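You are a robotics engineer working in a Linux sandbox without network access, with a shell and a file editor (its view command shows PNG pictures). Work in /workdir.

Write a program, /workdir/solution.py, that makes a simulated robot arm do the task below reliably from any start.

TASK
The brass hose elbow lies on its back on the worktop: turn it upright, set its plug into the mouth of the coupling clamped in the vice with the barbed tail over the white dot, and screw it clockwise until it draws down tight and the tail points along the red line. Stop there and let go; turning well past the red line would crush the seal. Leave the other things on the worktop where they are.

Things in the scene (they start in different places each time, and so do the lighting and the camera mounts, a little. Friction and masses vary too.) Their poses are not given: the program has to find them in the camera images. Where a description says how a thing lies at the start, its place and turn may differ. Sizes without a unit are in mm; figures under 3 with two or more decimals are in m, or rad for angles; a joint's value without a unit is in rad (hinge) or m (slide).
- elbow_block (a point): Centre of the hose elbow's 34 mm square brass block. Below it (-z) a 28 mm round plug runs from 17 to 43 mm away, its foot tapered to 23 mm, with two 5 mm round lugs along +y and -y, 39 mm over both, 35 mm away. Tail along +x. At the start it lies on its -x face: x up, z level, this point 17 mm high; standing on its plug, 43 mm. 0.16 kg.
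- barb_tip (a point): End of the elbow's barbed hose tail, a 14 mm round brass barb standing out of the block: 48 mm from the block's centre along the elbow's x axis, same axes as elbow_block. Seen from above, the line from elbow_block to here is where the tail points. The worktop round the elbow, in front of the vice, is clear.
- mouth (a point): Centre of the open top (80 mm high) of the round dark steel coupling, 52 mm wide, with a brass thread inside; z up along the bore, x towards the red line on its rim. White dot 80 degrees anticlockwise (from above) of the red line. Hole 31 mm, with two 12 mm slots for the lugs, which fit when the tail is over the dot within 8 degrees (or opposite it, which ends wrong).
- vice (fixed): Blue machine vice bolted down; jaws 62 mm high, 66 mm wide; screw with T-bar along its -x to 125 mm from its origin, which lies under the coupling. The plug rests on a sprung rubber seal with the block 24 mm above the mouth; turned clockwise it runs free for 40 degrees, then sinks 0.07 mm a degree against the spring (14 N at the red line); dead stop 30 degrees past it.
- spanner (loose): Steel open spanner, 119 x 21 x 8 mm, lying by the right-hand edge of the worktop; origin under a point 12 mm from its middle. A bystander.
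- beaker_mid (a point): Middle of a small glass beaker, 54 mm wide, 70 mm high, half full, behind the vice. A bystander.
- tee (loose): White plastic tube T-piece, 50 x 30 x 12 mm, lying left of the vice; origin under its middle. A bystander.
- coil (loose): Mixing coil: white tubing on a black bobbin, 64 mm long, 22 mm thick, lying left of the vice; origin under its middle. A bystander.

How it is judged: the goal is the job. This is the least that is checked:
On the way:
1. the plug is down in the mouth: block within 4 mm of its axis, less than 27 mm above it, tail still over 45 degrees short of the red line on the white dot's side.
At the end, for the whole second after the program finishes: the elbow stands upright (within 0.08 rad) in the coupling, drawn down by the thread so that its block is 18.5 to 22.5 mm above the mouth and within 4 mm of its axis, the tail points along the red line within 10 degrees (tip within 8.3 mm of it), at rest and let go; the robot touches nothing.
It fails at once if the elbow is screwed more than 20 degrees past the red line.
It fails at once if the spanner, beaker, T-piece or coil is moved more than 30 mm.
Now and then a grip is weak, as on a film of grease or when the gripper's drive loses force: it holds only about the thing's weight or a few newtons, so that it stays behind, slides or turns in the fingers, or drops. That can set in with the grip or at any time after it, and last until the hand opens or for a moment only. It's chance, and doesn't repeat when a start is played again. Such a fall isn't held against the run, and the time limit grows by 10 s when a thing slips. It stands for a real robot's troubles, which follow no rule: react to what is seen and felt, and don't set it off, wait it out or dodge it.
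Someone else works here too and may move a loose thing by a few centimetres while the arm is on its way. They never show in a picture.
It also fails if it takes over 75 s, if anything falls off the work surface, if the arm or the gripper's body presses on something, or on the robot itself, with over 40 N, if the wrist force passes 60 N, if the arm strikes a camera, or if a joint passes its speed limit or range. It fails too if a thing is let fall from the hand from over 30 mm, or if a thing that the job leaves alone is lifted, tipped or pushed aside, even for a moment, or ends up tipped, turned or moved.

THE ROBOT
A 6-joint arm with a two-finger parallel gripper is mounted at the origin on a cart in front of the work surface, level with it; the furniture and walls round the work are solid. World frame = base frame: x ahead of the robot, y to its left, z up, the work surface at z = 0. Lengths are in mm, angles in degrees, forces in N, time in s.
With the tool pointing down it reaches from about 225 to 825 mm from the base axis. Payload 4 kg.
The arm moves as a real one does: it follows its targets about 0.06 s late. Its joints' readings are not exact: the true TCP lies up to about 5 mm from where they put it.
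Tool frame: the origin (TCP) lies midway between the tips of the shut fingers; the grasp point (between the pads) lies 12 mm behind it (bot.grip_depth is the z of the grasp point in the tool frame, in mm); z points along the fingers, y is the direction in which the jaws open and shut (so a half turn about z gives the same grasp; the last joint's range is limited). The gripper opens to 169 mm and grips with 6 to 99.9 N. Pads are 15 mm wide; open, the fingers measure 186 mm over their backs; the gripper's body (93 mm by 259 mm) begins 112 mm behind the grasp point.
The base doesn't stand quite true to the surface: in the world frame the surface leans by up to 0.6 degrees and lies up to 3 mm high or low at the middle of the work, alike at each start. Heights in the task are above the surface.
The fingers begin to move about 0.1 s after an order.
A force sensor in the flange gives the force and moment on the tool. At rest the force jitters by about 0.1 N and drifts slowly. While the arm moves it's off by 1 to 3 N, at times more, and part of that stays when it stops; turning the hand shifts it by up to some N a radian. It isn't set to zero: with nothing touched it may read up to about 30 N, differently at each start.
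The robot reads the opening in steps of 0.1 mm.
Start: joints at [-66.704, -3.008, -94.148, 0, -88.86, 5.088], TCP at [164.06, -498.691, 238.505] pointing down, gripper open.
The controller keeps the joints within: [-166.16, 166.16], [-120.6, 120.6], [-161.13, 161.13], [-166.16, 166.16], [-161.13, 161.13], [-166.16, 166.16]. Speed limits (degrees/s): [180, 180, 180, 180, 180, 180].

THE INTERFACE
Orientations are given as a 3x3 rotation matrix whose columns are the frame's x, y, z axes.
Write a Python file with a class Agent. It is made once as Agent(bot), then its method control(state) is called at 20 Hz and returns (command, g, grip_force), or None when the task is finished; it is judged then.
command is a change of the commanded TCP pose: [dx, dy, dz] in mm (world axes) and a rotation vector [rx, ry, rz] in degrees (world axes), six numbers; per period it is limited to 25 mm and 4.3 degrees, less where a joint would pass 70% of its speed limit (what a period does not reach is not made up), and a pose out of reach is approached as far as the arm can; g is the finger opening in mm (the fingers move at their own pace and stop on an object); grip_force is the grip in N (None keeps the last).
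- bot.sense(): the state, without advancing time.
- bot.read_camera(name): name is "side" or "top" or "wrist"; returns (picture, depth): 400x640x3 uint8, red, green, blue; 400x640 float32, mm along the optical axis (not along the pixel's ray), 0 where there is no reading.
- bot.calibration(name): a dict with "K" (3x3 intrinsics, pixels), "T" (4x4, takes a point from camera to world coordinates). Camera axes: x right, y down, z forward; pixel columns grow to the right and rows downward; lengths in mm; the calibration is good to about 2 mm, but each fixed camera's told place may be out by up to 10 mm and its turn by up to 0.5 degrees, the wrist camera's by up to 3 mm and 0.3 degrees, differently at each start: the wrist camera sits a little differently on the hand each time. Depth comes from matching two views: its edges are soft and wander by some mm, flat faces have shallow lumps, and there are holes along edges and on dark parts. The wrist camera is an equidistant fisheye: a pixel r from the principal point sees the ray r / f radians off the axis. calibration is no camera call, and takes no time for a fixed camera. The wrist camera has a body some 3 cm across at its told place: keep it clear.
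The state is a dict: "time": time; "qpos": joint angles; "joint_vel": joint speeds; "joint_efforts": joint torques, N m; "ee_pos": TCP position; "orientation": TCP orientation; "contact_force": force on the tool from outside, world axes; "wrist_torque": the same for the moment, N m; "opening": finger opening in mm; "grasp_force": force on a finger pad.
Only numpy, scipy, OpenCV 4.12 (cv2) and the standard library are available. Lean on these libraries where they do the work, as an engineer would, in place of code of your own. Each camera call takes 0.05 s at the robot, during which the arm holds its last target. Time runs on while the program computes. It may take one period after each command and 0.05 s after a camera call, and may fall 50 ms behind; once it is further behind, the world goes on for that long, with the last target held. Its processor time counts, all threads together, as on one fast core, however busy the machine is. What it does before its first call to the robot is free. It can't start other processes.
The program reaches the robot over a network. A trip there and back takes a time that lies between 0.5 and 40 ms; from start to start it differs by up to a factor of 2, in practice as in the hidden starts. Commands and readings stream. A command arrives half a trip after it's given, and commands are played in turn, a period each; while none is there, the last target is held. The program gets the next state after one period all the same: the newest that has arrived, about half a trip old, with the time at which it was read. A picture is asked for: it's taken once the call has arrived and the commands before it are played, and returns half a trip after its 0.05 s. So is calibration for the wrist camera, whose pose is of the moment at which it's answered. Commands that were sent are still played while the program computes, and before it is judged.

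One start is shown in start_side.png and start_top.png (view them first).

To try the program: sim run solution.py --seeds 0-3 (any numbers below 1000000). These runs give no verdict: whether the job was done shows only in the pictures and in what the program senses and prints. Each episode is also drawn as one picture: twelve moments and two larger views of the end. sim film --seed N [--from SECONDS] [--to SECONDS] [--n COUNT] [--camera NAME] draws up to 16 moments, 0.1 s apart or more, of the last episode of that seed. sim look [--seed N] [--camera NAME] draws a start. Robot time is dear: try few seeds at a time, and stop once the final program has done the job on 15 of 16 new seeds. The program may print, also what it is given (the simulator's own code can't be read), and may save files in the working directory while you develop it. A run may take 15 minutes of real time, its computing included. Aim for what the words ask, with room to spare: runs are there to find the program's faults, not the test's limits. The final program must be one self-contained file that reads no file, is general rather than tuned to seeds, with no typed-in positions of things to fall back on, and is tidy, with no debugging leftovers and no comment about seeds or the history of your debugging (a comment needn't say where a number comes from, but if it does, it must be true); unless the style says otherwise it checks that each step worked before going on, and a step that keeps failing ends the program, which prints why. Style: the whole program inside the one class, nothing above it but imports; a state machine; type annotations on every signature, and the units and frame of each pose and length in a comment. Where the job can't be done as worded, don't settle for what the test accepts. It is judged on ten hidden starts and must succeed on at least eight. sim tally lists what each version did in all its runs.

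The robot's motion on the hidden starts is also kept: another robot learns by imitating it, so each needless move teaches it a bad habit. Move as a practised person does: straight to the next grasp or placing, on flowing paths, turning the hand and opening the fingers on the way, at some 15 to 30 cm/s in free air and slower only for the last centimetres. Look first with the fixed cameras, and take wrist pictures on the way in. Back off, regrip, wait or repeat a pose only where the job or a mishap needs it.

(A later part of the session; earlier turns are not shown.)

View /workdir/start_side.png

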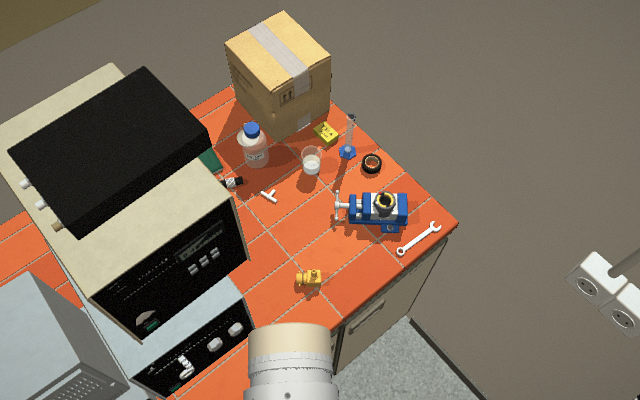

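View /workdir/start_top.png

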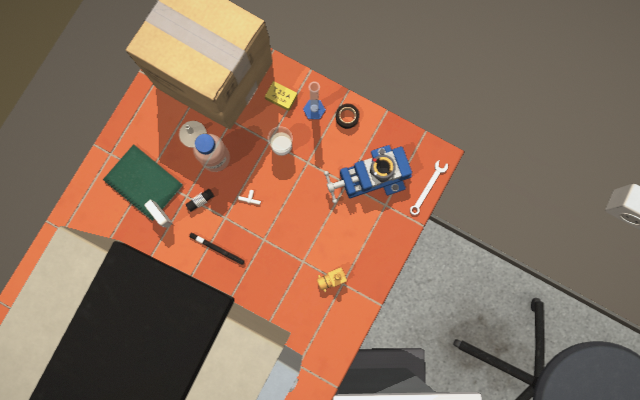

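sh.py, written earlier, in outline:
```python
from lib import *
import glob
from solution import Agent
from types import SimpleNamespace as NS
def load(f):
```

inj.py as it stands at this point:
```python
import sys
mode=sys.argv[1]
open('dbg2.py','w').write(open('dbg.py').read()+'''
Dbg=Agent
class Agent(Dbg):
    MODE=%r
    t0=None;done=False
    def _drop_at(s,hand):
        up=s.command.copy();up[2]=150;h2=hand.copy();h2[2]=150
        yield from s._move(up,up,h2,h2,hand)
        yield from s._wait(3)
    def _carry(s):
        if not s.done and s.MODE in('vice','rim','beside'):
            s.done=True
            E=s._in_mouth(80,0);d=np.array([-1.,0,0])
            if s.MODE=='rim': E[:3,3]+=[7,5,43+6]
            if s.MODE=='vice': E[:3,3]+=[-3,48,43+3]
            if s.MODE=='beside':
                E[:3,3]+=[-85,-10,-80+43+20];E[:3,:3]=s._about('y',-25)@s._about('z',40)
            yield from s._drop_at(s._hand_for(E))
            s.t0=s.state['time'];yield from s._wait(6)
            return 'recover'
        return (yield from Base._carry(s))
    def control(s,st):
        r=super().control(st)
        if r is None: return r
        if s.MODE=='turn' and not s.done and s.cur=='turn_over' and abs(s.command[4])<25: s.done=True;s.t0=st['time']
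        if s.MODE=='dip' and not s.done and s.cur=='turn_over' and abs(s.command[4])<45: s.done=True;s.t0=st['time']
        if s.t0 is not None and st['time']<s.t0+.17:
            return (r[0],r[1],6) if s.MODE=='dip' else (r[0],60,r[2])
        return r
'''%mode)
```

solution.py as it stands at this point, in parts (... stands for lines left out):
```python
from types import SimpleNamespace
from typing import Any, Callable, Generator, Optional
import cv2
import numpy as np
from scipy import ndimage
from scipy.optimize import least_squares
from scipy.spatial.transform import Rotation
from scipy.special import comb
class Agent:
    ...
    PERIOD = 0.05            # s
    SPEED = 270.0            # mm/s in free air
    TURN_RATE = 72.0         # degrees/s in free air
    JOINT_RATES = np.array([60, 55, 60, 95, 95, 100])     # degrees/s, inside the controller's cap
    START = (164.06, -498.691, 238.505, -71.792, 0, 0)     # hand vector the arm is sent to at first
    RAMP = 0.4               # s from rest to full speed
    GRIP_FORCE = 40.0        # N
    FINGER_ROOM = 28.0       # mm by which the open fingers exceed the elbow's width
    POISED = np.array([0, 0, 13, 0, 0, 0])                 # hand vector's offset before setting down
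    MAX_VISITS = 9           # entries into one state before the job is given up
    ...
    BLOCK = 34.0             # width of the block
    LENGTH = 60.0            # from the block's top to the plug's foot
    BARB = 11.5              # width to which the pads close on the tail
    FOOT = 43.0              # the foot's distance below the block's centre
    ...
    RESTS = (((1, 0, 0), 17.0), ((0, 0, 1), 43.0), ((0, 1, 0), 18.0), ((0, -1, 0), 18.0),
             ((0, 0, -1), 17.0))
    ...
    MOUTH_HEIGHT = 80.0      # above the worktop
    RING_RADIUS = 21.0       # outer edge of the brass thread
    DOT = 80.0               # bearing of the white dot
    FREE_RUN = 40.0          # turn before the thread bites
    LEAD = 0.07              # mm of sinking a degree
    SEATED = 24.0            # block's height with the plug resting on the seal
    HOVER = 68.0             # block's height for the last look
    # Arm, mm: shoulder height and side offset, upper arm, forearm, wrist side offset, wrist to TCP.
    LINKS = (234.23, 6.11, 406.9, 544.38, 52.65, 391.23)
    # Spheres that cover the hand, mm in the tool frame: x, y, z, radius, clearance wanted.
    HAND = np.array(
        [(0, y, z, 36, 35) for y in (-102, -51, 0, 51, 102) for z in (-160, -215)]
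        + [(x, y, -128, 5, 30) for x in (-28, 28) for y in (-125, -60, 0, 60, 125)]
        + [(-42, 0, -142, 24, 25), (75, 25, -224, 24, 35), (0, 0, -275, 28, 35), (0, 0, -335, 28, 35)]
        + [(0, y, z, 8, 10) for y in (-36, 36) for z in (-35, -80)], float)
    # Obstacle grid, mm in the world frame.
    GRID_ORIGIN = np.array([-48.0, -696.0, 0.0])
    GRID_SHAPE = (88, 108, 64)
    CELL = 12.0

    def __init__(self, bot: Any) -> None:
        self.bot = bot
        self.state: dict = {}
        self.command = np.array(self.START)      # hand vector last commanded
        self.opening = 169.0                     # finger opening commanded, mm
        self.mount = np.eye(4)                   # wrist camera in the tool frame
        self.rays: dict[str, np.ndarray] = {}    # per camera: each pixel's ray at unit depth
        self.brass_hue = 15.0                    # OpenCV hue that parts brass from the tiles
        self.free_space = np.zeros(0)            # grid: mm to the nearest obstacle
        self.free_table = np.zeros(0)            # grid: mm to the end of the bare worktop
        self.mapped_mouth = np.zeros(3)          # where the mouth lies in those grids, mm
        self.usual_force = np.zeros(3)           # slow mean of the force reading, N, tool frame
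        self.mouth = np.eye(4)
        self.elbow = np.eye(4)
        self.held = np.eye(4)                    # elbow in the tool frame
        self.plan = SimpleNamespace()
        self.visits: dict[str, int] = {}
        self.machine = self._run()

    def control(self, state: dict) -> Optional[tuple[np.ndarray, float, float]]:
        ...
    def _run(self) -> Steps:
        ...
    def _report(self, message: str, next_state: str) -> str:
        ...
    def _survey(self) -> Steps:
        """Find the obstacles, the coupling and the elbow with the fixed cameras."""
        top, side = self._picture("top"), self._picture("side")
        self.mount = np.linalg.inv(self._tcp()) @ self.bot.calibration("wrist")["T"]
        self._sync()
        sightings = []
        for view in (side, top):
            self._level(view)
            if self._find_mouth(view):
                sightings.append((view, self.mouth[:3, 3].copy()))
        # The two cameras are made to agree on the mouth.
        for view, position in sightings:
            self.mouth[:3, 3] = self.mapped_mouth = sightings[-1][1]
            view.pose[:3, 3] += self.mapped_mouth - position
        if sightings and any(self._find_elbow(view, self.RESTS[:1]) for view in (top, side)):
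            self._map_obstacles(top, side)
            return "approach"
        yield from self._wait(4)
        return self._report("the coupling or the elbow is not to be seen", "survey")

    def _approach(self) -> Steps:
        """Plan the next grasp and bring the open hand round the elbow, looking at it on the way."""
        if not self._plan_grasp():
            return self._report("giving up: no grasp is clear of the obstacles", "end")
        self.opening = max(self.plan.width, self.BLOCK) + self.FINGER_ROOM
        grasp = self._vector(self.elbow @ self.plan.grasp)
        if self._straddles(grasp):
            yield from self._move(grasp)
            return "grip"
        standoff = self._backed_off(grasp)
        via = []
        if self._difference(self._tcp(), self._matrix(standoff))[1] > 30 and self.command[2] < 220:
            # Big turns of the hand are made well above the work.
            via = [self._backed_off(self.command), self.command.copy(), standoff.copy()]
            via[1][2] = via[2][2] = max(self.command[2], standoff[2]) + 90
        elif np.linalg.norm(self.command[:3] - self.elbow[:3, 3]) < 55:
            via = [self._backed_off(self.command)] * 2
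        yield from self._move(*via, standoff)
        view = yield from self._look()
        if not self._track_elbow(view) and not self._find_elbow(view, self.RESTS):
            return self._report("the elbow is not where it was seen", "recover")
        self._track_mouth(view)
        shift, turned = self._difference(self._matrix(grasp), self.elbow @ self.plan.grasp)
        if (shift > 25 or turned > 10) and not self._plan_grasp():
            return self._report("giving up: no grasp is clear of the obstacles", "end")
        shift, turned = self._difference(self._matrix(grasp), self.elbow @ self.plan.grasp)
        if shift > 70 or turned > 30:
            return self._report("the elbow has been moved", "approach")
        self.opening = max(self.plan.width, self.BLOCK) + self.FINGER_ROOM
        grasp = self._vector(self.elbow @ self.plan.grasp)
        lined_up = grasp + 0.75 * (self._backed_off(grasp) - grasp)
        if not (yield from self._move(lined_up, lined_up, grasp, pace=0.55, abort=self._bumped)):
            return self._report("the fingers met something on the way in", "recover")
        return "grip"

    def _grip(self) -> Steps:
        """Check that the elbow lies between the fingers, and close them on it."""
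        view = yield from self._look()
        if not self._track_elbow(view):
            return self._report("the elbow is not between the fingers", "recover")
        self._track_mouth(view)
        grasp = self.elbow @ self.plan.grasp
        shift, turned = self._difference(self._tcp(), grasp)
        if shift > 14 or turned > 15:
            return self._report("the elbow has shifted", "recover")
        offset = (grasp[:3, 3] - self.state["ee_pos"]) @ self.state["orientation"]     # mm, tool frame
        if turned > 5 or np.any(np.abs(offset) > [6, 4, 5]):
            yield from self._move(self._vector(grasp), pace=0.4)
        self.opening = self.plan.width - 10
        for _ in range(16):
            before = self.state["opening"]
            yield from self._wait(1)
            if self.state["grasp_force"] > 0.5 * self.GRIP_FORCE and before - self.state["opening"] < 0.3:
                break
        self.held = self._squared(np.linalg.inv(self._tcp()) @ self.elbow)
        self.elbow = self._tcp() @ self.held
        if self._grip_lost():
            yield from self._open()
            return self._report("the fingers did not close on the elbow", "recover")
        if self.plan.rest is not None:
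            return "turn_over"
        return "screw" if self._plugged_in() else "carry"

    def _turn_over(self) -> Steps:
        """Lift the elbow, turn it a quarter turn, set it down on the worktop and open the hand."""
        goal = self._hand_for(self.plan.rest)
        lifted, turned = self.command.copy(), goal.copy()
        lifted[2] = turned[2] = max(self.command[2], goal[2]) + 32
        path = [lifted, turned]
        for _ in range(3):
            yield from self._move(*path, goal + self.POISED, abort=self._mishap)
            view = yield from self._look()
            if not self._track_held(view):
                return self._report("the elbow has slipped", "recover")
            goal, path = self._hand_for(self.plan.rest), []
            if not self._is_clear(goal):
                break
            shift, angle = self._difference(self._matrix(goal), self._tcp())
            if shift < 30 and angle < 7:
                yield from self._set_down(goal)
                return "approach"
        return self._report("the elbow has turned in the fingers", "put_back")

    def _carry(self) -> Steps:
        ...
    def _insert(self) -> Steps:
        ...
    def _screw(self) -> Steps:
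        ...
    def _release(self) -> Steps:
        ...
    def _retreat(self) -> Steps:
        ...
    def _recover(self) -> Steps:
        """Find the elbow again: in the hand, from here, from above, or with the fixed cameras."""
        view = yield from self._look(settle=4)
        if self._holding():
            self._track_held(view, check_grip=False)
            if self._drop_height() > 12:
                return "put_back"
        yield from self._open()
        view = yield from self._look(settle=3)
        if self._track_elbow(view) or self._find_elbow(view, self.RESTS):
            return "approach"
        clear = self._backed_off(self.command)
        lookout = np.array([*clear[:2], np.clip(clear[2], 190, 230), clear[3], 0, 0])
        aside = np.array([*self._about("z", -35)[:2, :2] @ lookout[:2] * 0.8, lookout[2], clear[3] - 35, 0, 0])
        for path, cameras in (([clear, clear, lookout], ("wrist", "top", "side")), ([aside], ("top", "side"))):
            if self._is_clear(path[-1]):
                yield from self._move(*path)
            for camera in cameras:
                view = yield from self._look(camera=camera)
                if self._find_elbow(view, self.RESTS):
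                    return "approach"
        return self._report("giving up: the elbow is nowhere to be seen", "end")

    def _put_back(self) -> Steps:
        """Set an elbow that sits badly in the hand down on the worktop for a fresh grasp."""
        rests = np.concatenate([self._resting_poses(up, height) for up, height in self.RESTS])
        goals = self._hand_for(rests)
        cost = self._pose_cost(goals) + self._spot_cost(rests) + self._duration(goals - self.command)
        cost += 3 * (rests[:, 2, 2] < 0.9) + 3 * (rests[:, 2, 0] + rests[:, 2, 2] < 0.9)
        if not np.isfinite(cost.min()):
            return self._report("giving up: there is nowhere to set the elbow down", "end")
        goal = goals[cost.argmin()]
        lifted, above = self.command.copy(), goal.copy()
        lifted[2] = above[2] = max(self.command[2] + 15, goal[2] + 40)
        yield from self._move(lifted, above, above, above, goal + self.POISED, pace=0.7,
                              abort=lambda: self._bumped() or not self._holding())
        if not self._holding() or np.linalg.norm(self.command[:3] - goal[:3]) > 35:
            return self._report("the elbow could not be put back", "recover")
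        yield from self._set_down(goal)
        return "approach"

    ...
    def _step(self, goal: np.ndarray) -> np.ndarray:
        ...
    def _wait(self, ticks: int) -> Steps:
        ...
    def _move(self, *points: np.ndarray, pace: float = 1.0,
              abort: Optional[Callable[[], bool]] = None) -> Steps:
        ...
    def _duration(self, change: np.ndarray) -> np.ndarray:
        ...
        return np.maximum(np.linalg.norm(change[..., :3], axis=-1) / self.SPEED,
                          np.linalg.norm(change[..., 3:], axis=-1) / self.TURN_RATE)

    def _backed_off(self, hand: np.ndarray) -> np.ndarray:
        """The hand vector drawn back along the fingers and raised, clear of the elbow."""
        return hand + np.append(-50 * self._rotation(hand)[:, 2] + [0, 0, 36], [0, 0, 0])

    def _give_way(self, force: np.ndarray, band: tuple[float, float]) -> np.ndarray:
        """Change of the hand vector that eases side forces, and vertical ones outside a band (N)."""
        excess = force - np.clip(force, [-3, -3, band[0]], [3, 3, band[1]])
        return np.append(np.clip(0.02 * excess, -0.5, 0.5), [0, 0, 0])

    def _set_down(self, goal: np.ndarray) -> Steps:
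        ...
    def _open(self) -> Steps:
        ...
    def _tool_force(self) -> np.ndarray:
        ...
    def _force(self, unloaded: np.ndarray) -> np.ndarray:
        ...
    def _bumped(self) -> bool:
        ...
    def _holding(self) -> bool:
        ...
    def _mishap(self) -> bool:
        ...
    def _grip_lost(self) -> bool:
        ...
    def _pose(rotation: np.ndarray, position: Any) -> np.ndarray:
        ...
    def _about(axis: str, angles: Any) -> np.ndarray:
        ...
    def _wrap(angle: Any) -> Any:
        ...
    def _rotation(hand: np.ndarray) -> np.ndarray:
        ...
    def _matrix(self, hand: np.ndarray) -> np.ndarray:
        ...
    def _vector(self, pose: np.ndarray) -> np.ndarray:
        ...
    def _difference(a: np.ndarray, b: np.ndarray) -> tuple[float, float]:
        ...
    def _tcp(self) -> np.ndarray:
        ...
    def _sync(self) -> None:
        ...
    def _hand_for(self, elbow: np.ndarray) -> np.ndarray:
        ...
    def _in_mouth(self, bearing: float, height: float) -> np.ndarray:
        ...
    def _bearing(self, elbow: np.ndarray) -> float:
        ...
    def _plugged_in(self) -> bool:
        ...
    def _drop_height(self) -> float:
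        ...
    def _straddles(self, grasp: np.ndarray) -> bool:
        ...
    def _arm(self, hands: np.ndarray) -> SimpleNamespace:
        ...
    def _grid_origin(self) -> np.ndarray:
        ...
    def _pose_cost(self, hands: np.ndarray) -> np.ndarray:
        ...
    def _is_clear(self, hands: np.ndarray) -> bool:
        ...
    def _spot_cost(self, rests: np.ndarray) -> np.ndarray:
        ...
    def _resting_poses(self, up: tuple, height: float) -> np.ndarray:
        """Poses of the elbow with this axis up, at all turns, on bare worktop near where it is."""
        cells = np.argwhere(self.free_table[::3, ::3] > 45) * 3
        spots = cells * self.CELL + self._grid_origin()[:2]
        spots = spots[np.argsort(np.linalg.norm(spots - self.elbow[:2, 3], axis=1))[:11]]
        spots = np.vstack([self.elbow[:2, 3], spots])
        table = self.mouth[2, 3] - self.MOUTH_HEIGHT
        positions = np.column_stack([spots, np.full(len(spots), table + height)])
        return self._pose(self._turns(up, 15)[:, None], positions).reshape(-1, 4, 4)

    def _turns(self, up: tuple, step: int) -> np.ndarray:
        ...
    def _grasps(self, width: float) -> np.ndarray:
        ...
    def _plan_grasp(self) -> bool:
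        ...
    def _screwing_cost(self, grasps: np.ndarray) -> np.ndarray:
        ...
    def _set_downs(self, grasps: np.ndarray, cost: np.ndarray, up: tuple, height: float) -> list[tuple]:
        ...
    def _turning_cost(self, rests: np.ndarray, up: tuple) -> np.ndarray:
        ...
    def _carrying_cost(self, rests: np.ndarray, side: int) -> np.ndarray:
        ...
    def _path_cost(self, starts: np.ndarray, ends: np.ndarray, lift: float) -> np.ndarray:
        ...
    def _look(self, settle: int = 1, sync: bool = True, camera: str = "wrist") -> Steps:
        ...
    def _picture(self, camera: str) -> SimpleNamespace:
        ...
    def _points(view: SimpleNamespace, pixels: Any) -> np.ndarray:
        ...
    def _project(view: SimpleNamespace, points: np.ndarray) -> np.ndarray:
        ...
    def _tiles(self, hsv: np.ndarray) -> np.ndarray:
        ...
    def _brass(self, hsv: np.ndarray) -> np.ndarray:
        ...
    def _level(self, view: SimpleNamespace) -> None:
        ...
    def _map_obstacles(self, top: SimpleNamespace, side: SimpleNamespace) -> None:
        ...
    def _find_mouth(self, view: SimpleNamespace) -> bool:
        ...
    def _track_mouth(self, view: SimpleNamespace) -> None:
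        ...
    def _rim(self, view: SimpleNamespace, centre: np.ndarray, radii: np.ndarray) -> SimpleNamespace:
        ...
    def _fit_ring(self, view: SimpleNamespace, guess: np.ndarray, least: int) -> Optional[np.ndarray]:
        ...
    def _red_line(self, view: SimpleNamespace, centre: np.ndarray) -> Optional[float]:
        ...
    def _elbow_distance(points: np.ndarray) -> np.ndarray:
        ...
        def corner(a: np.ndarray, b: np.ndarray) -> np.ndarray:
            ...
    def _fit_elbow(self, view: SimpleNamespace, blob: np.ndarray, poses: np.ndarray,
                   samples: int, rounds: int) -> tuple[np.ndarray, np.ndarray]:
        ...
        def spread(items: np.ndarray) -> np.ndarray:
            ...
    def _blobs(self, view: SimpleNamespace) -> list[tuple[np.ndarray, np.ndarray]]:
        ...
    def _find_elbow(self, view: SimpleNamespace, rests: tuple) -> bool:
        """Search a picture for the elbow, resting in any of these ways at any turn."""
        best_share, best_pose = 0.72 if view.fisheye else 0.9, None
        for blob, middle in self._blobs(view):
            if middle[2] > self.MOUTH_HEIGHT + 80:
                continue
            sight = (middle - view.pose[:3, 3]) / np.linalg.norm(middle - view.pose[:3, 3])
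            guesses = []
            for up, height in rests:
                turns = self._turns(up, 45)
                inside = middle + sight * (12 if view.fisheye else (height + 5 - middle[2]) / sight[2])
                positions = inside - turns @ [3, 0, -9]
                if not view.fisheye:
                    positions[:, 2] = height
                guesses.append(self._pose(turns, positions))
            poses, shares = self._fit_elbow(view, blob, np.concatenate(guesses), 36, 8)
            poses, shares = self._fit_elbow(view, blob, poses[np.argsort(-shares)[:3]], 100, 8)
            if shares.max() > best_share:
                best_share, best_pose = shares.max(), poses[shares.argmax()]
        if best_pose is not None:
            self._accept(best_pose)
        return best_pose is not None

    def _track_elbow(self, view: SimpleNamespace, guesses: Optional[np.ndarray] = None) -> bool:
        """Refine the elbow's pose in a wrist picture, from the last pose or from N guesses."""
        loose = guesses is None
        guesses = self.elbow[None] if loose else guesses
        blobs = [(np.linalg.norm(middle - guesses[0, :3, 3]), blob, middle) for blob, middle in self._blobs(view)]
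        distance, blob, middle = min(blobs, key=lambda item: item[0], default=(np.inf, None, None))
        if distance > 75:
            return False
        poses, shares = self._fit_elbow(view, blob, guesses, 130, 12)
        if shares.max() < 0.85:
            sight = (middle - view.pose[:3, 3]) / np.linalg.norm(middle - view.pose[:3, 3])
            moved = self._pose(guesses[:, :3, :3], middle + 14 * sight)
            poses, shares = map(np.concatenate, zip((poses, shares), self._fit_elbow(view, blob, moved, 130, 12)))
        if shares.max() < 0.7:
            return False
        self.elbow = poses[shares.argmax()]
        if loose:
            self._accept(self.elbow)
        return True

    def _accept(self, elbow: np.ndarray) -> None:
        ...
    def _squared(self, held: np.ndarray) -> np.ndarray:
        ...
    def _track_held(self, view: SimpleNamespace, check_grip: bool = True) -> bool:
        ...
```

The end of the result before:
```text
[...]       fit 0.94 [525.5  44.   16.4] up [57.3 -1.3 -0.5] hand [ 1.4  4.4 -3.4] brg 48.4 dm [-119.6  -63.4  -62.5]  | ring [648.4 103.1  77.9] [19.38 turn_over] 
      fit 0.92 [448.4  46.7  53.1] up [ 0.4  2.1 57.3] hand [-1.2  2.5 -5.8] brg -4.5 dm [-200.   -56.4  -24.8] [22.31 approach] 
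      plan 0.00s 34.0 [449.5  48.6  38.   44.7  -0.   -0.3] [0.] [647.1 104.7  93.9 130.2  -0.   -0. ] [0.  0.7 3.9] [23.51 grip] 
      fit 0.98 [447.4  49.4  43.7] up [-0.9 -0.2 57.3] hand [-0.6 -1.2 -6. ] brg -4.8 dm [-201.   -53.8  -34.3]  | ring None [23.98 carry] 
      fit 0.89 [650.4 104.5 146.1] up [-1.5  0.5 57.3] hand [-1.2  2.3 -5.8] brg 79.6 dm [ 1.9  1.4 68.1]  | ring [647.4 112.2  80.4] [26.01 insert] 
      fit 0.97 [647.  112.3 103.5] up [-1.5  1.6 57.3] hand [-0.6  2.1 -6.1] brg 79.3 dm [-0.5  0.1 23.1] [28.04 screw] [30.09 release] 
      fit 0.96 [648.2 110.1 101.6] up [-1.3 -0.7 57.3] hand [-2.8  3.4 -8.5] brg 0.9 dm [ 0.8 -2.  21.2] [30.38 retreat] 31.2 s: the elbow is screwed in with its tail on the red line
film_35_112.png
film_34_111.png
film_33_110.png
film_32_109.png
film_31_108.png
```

```bash
cd /workdir; python3 - <<'E'
from sh import *
I=[]
for f in sorted(glob.glob('data/r3583_1996_*.pic'))[-2:]:
    A,v,p=load(f);im=v.image[...,::-1].copy();m=A._brass(v.hsv).astype('u1');cv2.drawContours(im,cv2.findContours(m,1,1)[0],-1,(0,255,0));I.append(im)
    print([(b.sum(),m) for b,m in A._blobs(v)],p['elbow'][:3,3])
cv2.imwrite('a.png',np.hstack(I))
E
```

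View /workdir/a.png

View /workdir/pics/film_33_110.png

```text
[(np.int64(1529), array([797.06, 260.95,  21.81]))] [492.61  61.54  45.05]
[(np.int64(1530), array([797.08, 260.61,  21.9 ]))] [492.61  61.54  45.05]
```

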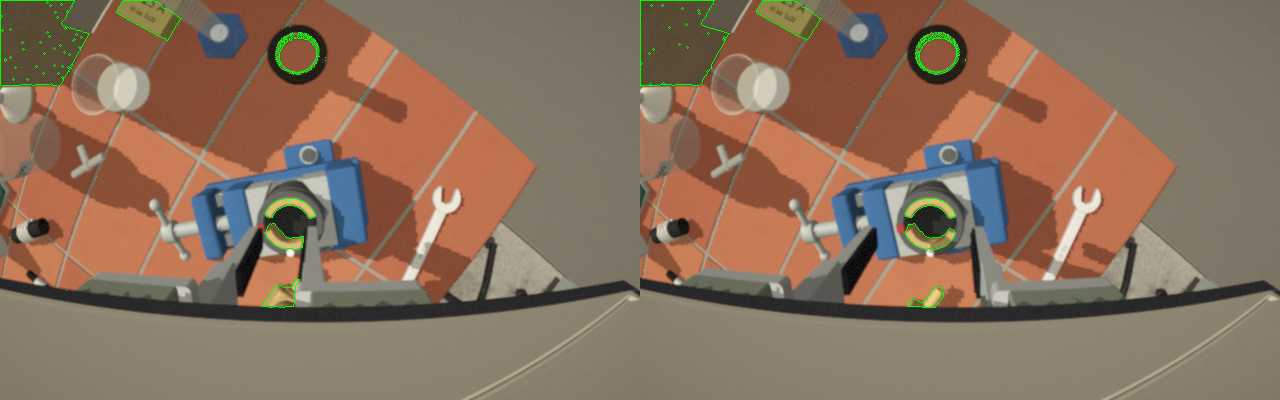

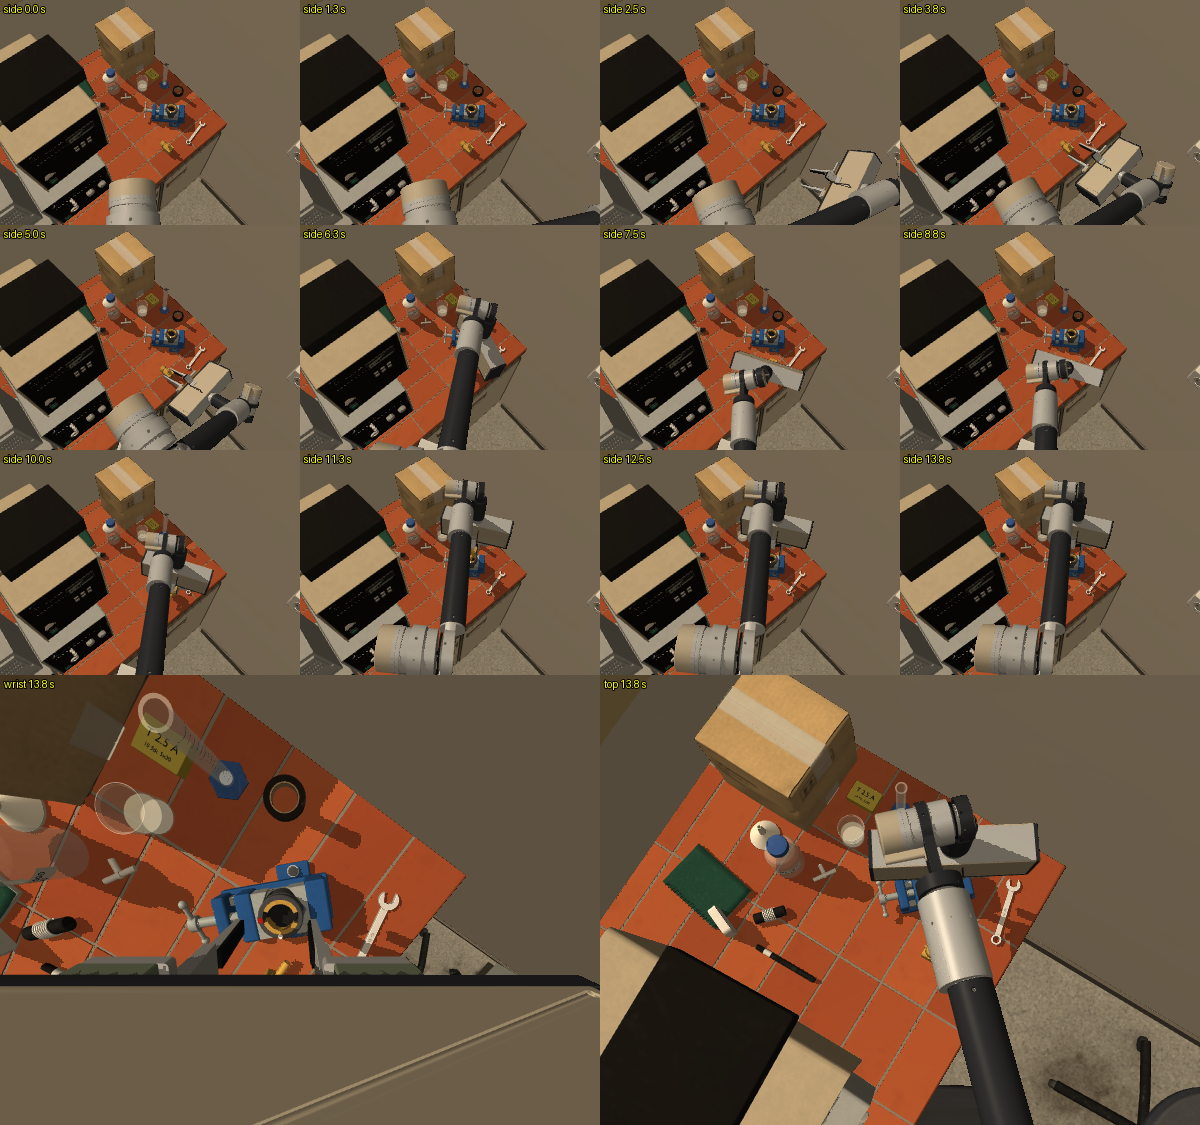

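```bash
cd /workdir; python3 - <<'E'
s=open('solution.py').read()
def R(a,b):
    global s
    assert s.count(a)==1,(s.count(a),a)
    s=s.replace(a,b)
def S(a,b,new):
    global s
    i=s.index(a);j=s.index(b,i);s=s[:i]+new+s[j:]
R("[(0, y, z, 8, 10) for y in (-36, 36) for z in (-35, -80)]","[(0, y, z, 1, wanted) for y in (-36, 36) for z, wanted in ((-8, 9), (-40, 17), (-80, 17))]")
R('''        self.usual_force = np''','''        self.clear_patch = np.zeros(2)           # where the elbow was first seen, mm
        self.lookalikes: list[np.ndarray] = []   # middles of other brass-coloured things, mm
        self.usual_force = np''')
R('''            self._map_obstacles(top, side)
''','''            self.clear_patch = self.elbow[:2, 3].copy()
            self.lookalikes = [middle for _, middle in self._blobs(top) if min(
                np.linalg.norm(middle - pose[:3, 3]) for pose in (self.elbow, self.mouth)) > 80]
            self._map_obstacles(top, side)
''')
R('''            if middle[2] > self.MOUTH_HEIGHT + 80:
''','''            if middle[2] > self.MOUTH_HEIGHT + 80 or any(
                    np.linalg.norm(middle - other) < 55 for other in self.lookalikes):
''')
S("        via = []\n","        view = yield from self._look()\n        if not self._track_elbow(view) and",'''        yield from self._move(*(self._detour(standoff) if self.visits["approach"] > 1 else ()), standoff)
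''')
R('''    def _give_way(''','''    def _detour(self, goal: np.ndarray) -> list[np.ndarray]:
        """Control points that take the empty hand from among the work to a goal; upright for a big turn."""
        clear = self._backed_off(self.command)
        if abs(goal[3] - clear[3]) < 35 and np.linalg.norm(goal[:2] - clear[:2]) < 70:
            return [clear, clear]
        level = max(clear[2], goal[2], self.MOUTH_HEIGHT + 70) + 25
        upright = [1, 1, 1, 1, 0, 0] if abs(goal[3] - clear[3]) >= 35 else 1
        return [clear, clear] + [np.array([*hand[:2], level, *hand[3:]]) * upright for hand in (clear, goal)]

    def _arc_to(self, goal: np.ndarray) -> list[np.ndarray]:
        """Control points that lift the held elbow over whatever lies between here and a goal."""
        line = np.linspace(self.command[:2], goal[:2], 20)
        cells = (np.column_stack([line, np.zeros(len(line))]) - self._grid_origin()).T / self.CELL
        blocked = ndimage.map_coordinates(self.free_space, cells, order=1, mode="nearest").min() < 22
        lifted, above = self.command.copy(), goal.copy()
        lifted[2] = above[2] = max(self.command[2], goal[2]) + 32
        if not blocked:
            return [lifted, above]
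        lifted[2] = above[2] = max(lifted[2], self.MOUTH_HEIGHT + 90)
        return [lifted] * 3 + [above] * 3

    def _give_way(''')
R('''        lifted, turned = self.command.copy(), goal.copy()
        lifted[2] = turned[2] = max(self.command[2], goal[2]) + 32
        path = [lifted, turned]
''','''        path = self._arc_to(goal)
''')
R('''        lifted, above = self.command.copy(), goal.copy()
        lifted[2] = above[2] = max(self.command[2] + 15, goal[2] + 40)
        yield from self._move(lifted, above, above, above, goal + self.POISED, pace=0.7,''','''        yield from self._move(*self._arc_to(goal), goal + self.POISED, pace=0.7,''')
R("np.linalg.norm(spots - self.elbow[:2, 3], axis=1))[:11]]","np.linalg.norm(spots - self.clear_patch, axis=1))[:12]]")
R("        spots = np.vstack([self.elbow[:2, 3], spots])\n",'''        if np.linalg.norm(self.elbow[:2, 3] - self.clear_patch) < 70:
            spots = np.vstack([self.elbow[:2, 3], spots])
''')
R("on bare worktop near where it is.","on the bare worktop where it first lay.")
S("        lookout = np.array(","        for path, cameras",'''        # The gripper hides what lies behind the fingers, so the lookout is drawn back that way.
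        behind = self._about("z", clear[3])[:2, 0] * -45
        lookout = np.array([*clear[:2] + behind, 215, clear[3], 0, 0])
        if not self._is_clear(lookout):
            lookout[:2] = clear[:2]
        aside = np.array([*self._about("z", -35)[:2, :2] @ clear[:2] * 0.75, 215, clear[3] - 35, 0, 0])
''')
R("        if shares.max() < 0.85:","        if shares.max() < 0.78:")
open('solution.py','w').write(s)
E
python3 dev.py; show(){ grep -vE "drawn|^1 run|printed|ring.*80\. \]" | cut -c1-210; }
python3 inj.py rim; sim run dbg2.py --seeds 110,113,114 | show
```

```text
seed 110: ran (37.62 s, 0.49 s of it while the program computed)
  peaks (forces smoothed over 0.04 s; joint_speed as a share of its limit): {'wrist_N': 10.06, 'joint_speed': 0.58}
    [0.00 survey] tag r3583_1996
      fit 0.99 [447.9  62.7  17. ] up [57.3 -0.  -0. ] hand [-443.3 -443.   221.9] brg 129.9 dm [-163.3  -43.9  -63. ] [0.14 approach] 
      plan 0.09s 34.0 [ 450.6   69.1   15.  -113.6   60.    -0. ] [0.] [494.   60.   36.1  -0.  -30.   -0. ] [0.] 
      fit 0.98 [462.4  68.8  23.3] up [57.3 -0.4 -0.8] hand [ 21.4 -12.3  67.3] brg 116.8 dm [-148.7  -37.9  -56.7] [4.35 grip] 
      fit 0.94 [462.1  68.   23.2] up [57.3 -0.3 -0.3] hand [ 2.2 -0.2 -7.9] brg 98.4 dm [-149.1  -38.7  -56.8] [4.83 turn_over] 
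      fit 0.93 [490.6  60.1  54.6] up [-0.8 -0.8 57.3] hand [ 1.7  0.9 -6.8] brg 75.9 dm [-120.6  -46.5  -25.4] [8.52 approach] 
      plan 0.00s 34.0 [490.8  59.8  34.    0.   -0.1  -0. ] [0.] [609.2 106.5  96.    3.9  -0.   -0. ] [0. 0. 0.] [9.47 grip] 
      fit 0.98 [492.9  61.9  45. ] up [ 0.6 -0.  57.3] hand [  2.9  -1.9 -12.3] brg 76.0 dm [-118.2  -44.8  -35. ]  | ring [621.3 107.7  80.6] [9.95 carry] [11.75 recover] 
      fit 0.92 [453.2  89.3  19.9] up [ -1.1 -57.2  -3.4] hand [-128.6   10.2  195.1] brg -64.7 dm [-168.1  -18.4  -60.6] [13.54 approach] 
      plan 0.09s 60.0 [458.   76.   14.3  36.9  36.   -4.2] [0.] [516.4  64.   13.   75.  -55.    0. ] [0.] 
      fit 0.97 [456.5  87.9  22.4] up [ -0.2 -57.2  -2.7] hand [ 21.3 -13.2  69.3] brg -65.7 dm [-164.9  -19.8  -58.2]  | ring [623.4 106.1  83. ] [16.55 grip] 
      fit 0.98 [456.7  88.2  22.1] up [  0.1 -57.2  -2.8] hand [  0.5 -12.8  -8. ] brg -65.8 dm [-166.8  -17.8  -61. ]  | ring [623.5 106.5  82.9] [17.03 turn_over] 
      fit 0.98 [501.9  60.   28.6] up [57.3 -0.4 -0.4] hand [  0.5 -11.4  -7.9] brg 14.2 dm [-121.6  -46.5  -54.3] [19.97 approach] 
      plan 0.06s 34.0 [506.8  60.2  15.4 164.8  29.8  -0.1] [1.2] [506.5  64.7  41.9  45.  -60.   -0. ] [0.] 
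      fit 0.95 [499.   60.9  18.4] up [57.3 -0.3 -0.2] hand [22.1 -1.  75.2] brg -5.6 dm [-124.6  -45.6  -64.5]  | ring None [23.50 grip] 
      fit 0.98 [499.3  59.8  18.3] up [57.3 -0.6 -0.3] hand [ 0.7 -0.7 -5.8] brg -9.3 dm [-124.3  -46.7  -64.7] [23.98 turn_over] 
      fit 0.96 [503.5  59.1  57.4] up [ 0.5 -0.6 57.3] hand [ 0.8  1.  -5.8] brg 121.5 dm [-120.   -47.4  -25.5] [27.66 approach] 
      plan 0.00s 34.0 [502.   59.9  37.4  45.1  -0.1  -0.2] [0.] [621.5 106.3  98.9   3.9  -0.   -0. ] [0. 0. 0.] [29.11 grip] 
      fit 0.97 [500.5  59.5  45.3] up [ 0.4 -0.3 57.3] hand [-1.2  1.3 -9.3] brg 121.3 dm [-123.   -47.   -37.6]  | ring [622.9 106.2  81. ] [29.59 carry] 
      fit 0.97 [623.  103.5 149.8] up [ 0.6 -0.8 57.3] hand [ 0.8  0.9 -8.1] brg 79.7 dm [ 0.2 -2.7 68.8]  | ring [620.3 108.3  81.7] [31.07 insert] 
      fit 0.98 [620.6 108.6 104.8] up [ 0.6 -1.2 57.3] hand [ 0.9  0.6 -8.2] brg 80.5 dm [ 0.2  0.3 23.1] [33.11 screw] [35.16 release] 
      fit 0.96 [622.7 109.5 102.8] up [-0.5  1.3 57.3] hand [  1.3  -3.1 -10.4] brg 1.8 dm [ 2.4  1.2 21. ] [35.43 retreat] 36.3 s: the elbow is screwed in with its tail on the red line
seed 113: ran (36.64 s, 0.6 s of it while the program computed)
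  peaks (forces smoothed over 0.04 s; joint_speed as a share of its limit): {'wrist_N': 12.43, 'joint_speed': 0.58}
    [0.00 survey] tag r3974_2185
      fit 1.00 [459.   92.9  17. ] up [57.3  0.  -0. ] hand [-468.5 -463.1  222.1] brg -82.7 dm [-194.3  -45.1  -63. ] [0.14 approach] 
      plan 0.09s 34.0 [458.9  99.8  15.   91.3 -60.   -0. ] [0.] [491.   58.3  36.1  60.   30.   -0. ] [0.] 
      fit 0.97 [449.4  94.5  23. ] up [57.3  0.5 -0.5] hand [-25.8  -7.7  58.1] brg -99.7 dm [-203.9  -43.6  -57. ]  | ring [643.8 139.7  85.7] [4.47 grip] 
      fit 0.97 [449.   93.6  22.2] up [57.3  0.3 -1. ] hand [-3.3 -0.4 -7.8] brg -129.0 dm [-194.8  -46.1  -63.6]  | ring [643.8 138.8  84.9] [4.95 turn_over] 
      fit 0.94 [491.8  60.2  53.8] up [ 0.8 -0.8 57.3] hand [-2.3  1.  -6.5] brg 1.3 dm [-152.   -78.6  -31.1] [7.97 approach] 
      plan 0.00s 34.0 [492.4  60.5  34.5  60.   10.   -0. ] [0.] [643.3 139.2 101.  137.2  10.   -0. ] [0.  0.  0.1] [8.68 grip] 
      fit 0.98 [493.1  61.7  42.4] up [-0.8 -0.1 57.3] hand [ 0.1  0.1 -8.6] brg 3.0 dm [-150.7  -77.1  -42.5]  | ring [640.9 136.7  78.2] [9.16 carry] [11.36 recover] 
      fit 0.93 [646.7 144.6 121.2] up [-1.6 -0.3 57.3] hand [ 3.9  1.2 -2.6] brg 77.6 dm [ 5.8  7.9 43. ] 
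      fit 0.95 [637.7 138.5 119.3] up [ -4.6 -12.7  55.7] hand [ 6.3 -8.8 -2.1] brg 81.3 dm [-3.2  1.9 41. ] [12.07 approach] 
      plan 0.00s 34.0 [637.9 140.8 111.3 138.5   4.6 -12.9] [0.] [639.4 138.   94.2 137.2  -0.   -0. ] [0.  0.  0.4] 
      fit 0.97 [506.8  45.7  15.5] up [-0.8 57.2 -2.9] hand [  46.1 -182.8  140.8] brg 11.7 dm [-134.1  -90.9  -62.8]  | ring [636.8 140.   77.2] 
      plan 0.09s 60.0 [492.9  46.7   9.3  70.6  30.8   3.4] [0.1] [426.5 104.9  10.2  90.  -60.   -0. ] [0.2] 13.0 s: the elbow has been moved
    [13.04 approach] 
      plan 0.08s 60.0 [492.9  46.7   9.3  70.6  30.8   3.4] [0.1] [426.5 104.9  10.2  90.  -60.   -0. ] [0.2] 
      fit 0.98 [510.6  40.   17.8] up [-1.1 57.2 -3.3] hand [12.6 20.2 73.7] brg 11.6 dm [-126.2 -100.   -59.4]  | ring [640.1 134.5  78.7] [16.36 grip] 
      fit 0.97 [510.4  40.6  17.5] up [-0.4 57.2 -3.4] hand [ 0.7 12.6 -8.2] brg 11.1 dm [-129.7  -93.8  -61.2]  | ring [639.8 135.   78.5] [16.83 turn_over] 
      fit 0.97 [440.1  97.2  25.9] up [57.3 -0.4 -0.3] hand [ 0.8 14.7 -8.4] brg -111.5 dm [-199.6  -37.8  -52.6] [19.17 approach] 
      plan 0.05s 34.0 [435.3  97.9  18.    0.2  39.9   0.1] [0.] [482.   95.   36.4  30.  -50.   -0. ] [0.] 
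      fit 0.96 [436.3  90.8  18.6] up [57.3  1.1 -0.2] hand [23.9  7.3 76.5] brg 13.4 dm [-203.5  -44.2  -60. ]  | ring [639.6 135.   78.5] [23.05 grip] 
      fit 0.95 [436.4  91.2  18.4] up [57.3  0.5 -1.2] hand [ 1.6 -0.4 -5.9] brg -43.4 dm [-203.2  -43.7  -60.1]  | ring None [23.53 turn_over] 
      fit 0.92 [478.2  92.2  53.3] up [ 1.8 -0.6 57.3] hand [ 1.4  1.5 -6. ] brg 152.5 dm [-161.4  -42.8  -25.2] [26.61 approach] 
      plan 0.00s 34.0 [478.2  93.2  35.9  30.1 -10.1  -0. ] [0.] [639.2 135.4  94.7 -42.8 -10.   -0. ] [0.  0.  0.1] [27.76 grip] 
      fit 0.95 [476.5  91.5  42.3] up [ 0.7  0.4 57.3] hand [ 0.1  1.5 -8.2] brg 152.6 dm [-163.1  -43.5  -36.2]  | ring None [28.23 carry] 
      fit 0.88 [639.5 134.2 147.3] up [ 1.6 -1.6 57.3] hand [ 0.2  1.  -6.9] brg 80.5 dm [-0.1 -0.8 68.8]  | ring [636.7 132.   78.6] [30.11 insert] 
      fit 0.89 [636.6 131.5 102.1] up [ 0.7  1.  57.3] hand [ 0.3  1.6 -6.8] brg 80.2 dm [-0.2 -0.5 23.4] [32.08 screw] [34.18 release] 
      fit 0.91 [635.9 132.9 101.1] up [-1.1 -0.3 57.3] hand [ 0.4  2.  -9.3] brg 1.6 dm [-0.9  0.9 22.5] [34.47 retreat] 35.3 s: the elbow is screwed in with its tail on the red line
seed 114: ran (16.83 s, 0.33 s of it while the program computed)
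  peaks (forces smoothed over 0.04 s; joint_speed as a share of its limit): {'wrist_N': 4.05, 'joint_speed': 0.42}
    [0.00 survey] tag r3679_1964
      fit 0.99 [435.2  75.7  17. ] up [57.3 -0.  -0. ] hand [-459.6 -435.   221.9] brg 103.3 dm [-171.1   33.6  -63. ] [0.12 approach] 
      plan 0.09s 34.0 [438.   82.1  15.   65.6 -60.    0. ] [0.] [493.9  23.5  36.1 165.   30.   -0. ] [0.] 
      fit 0.98 [448.5  90.   19.8] up [57.3  0.4 -0.5] hand [-19.8   8.4  74.6] brg -162.7 dm [-157.7   47.8  -60.2]  | ring [619.8  56.6  82.2] [4.46 grip] 
      fit 0.97 [447.9  89.2  18.7] up [57.3  0.7 -0.8] hand [-3.1 -0.2 -7.4] brg -165.3 dm [-171.9   32.6  -63.6]  | ring [618.5  55.4  81.5] [4.92 turn_over] 
      fit 0.95 [490.9  27.4  54.8] up [ 0.9  0.8 57.3] hand [-2.6  0.8 -6.7] brg 73.5 dm [-127.6  -27.9  -26.7] [8.54 approach] 
      plan 0.00s 34.0 [493.8  23.4  33.4 165.   25.1   0. ] [0.] [619.9  55.2  98.3 171.1  25.   -0. ] [0. 0. 0.] [8.94 grip] 
      fit 0.96 [492.6  24.5  40.4] up [ 0.8  1.4 57.3] hand [-3.3  0.9 -8.1] brg 73.2 dm [-125.9  -30.9  -41.1]  | ring None [9.41 carry] [11.16 recover] 
      fit 0.00 [623.   43.3  62.5] up [57.3  0.   0. ] hand [ 26.2 -16.3  54.3] brg -91.1 dm [  4.5 -12.1 -19. ] 15.5 s: giving up: the elbow is nowhere to be seen
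3 run
```

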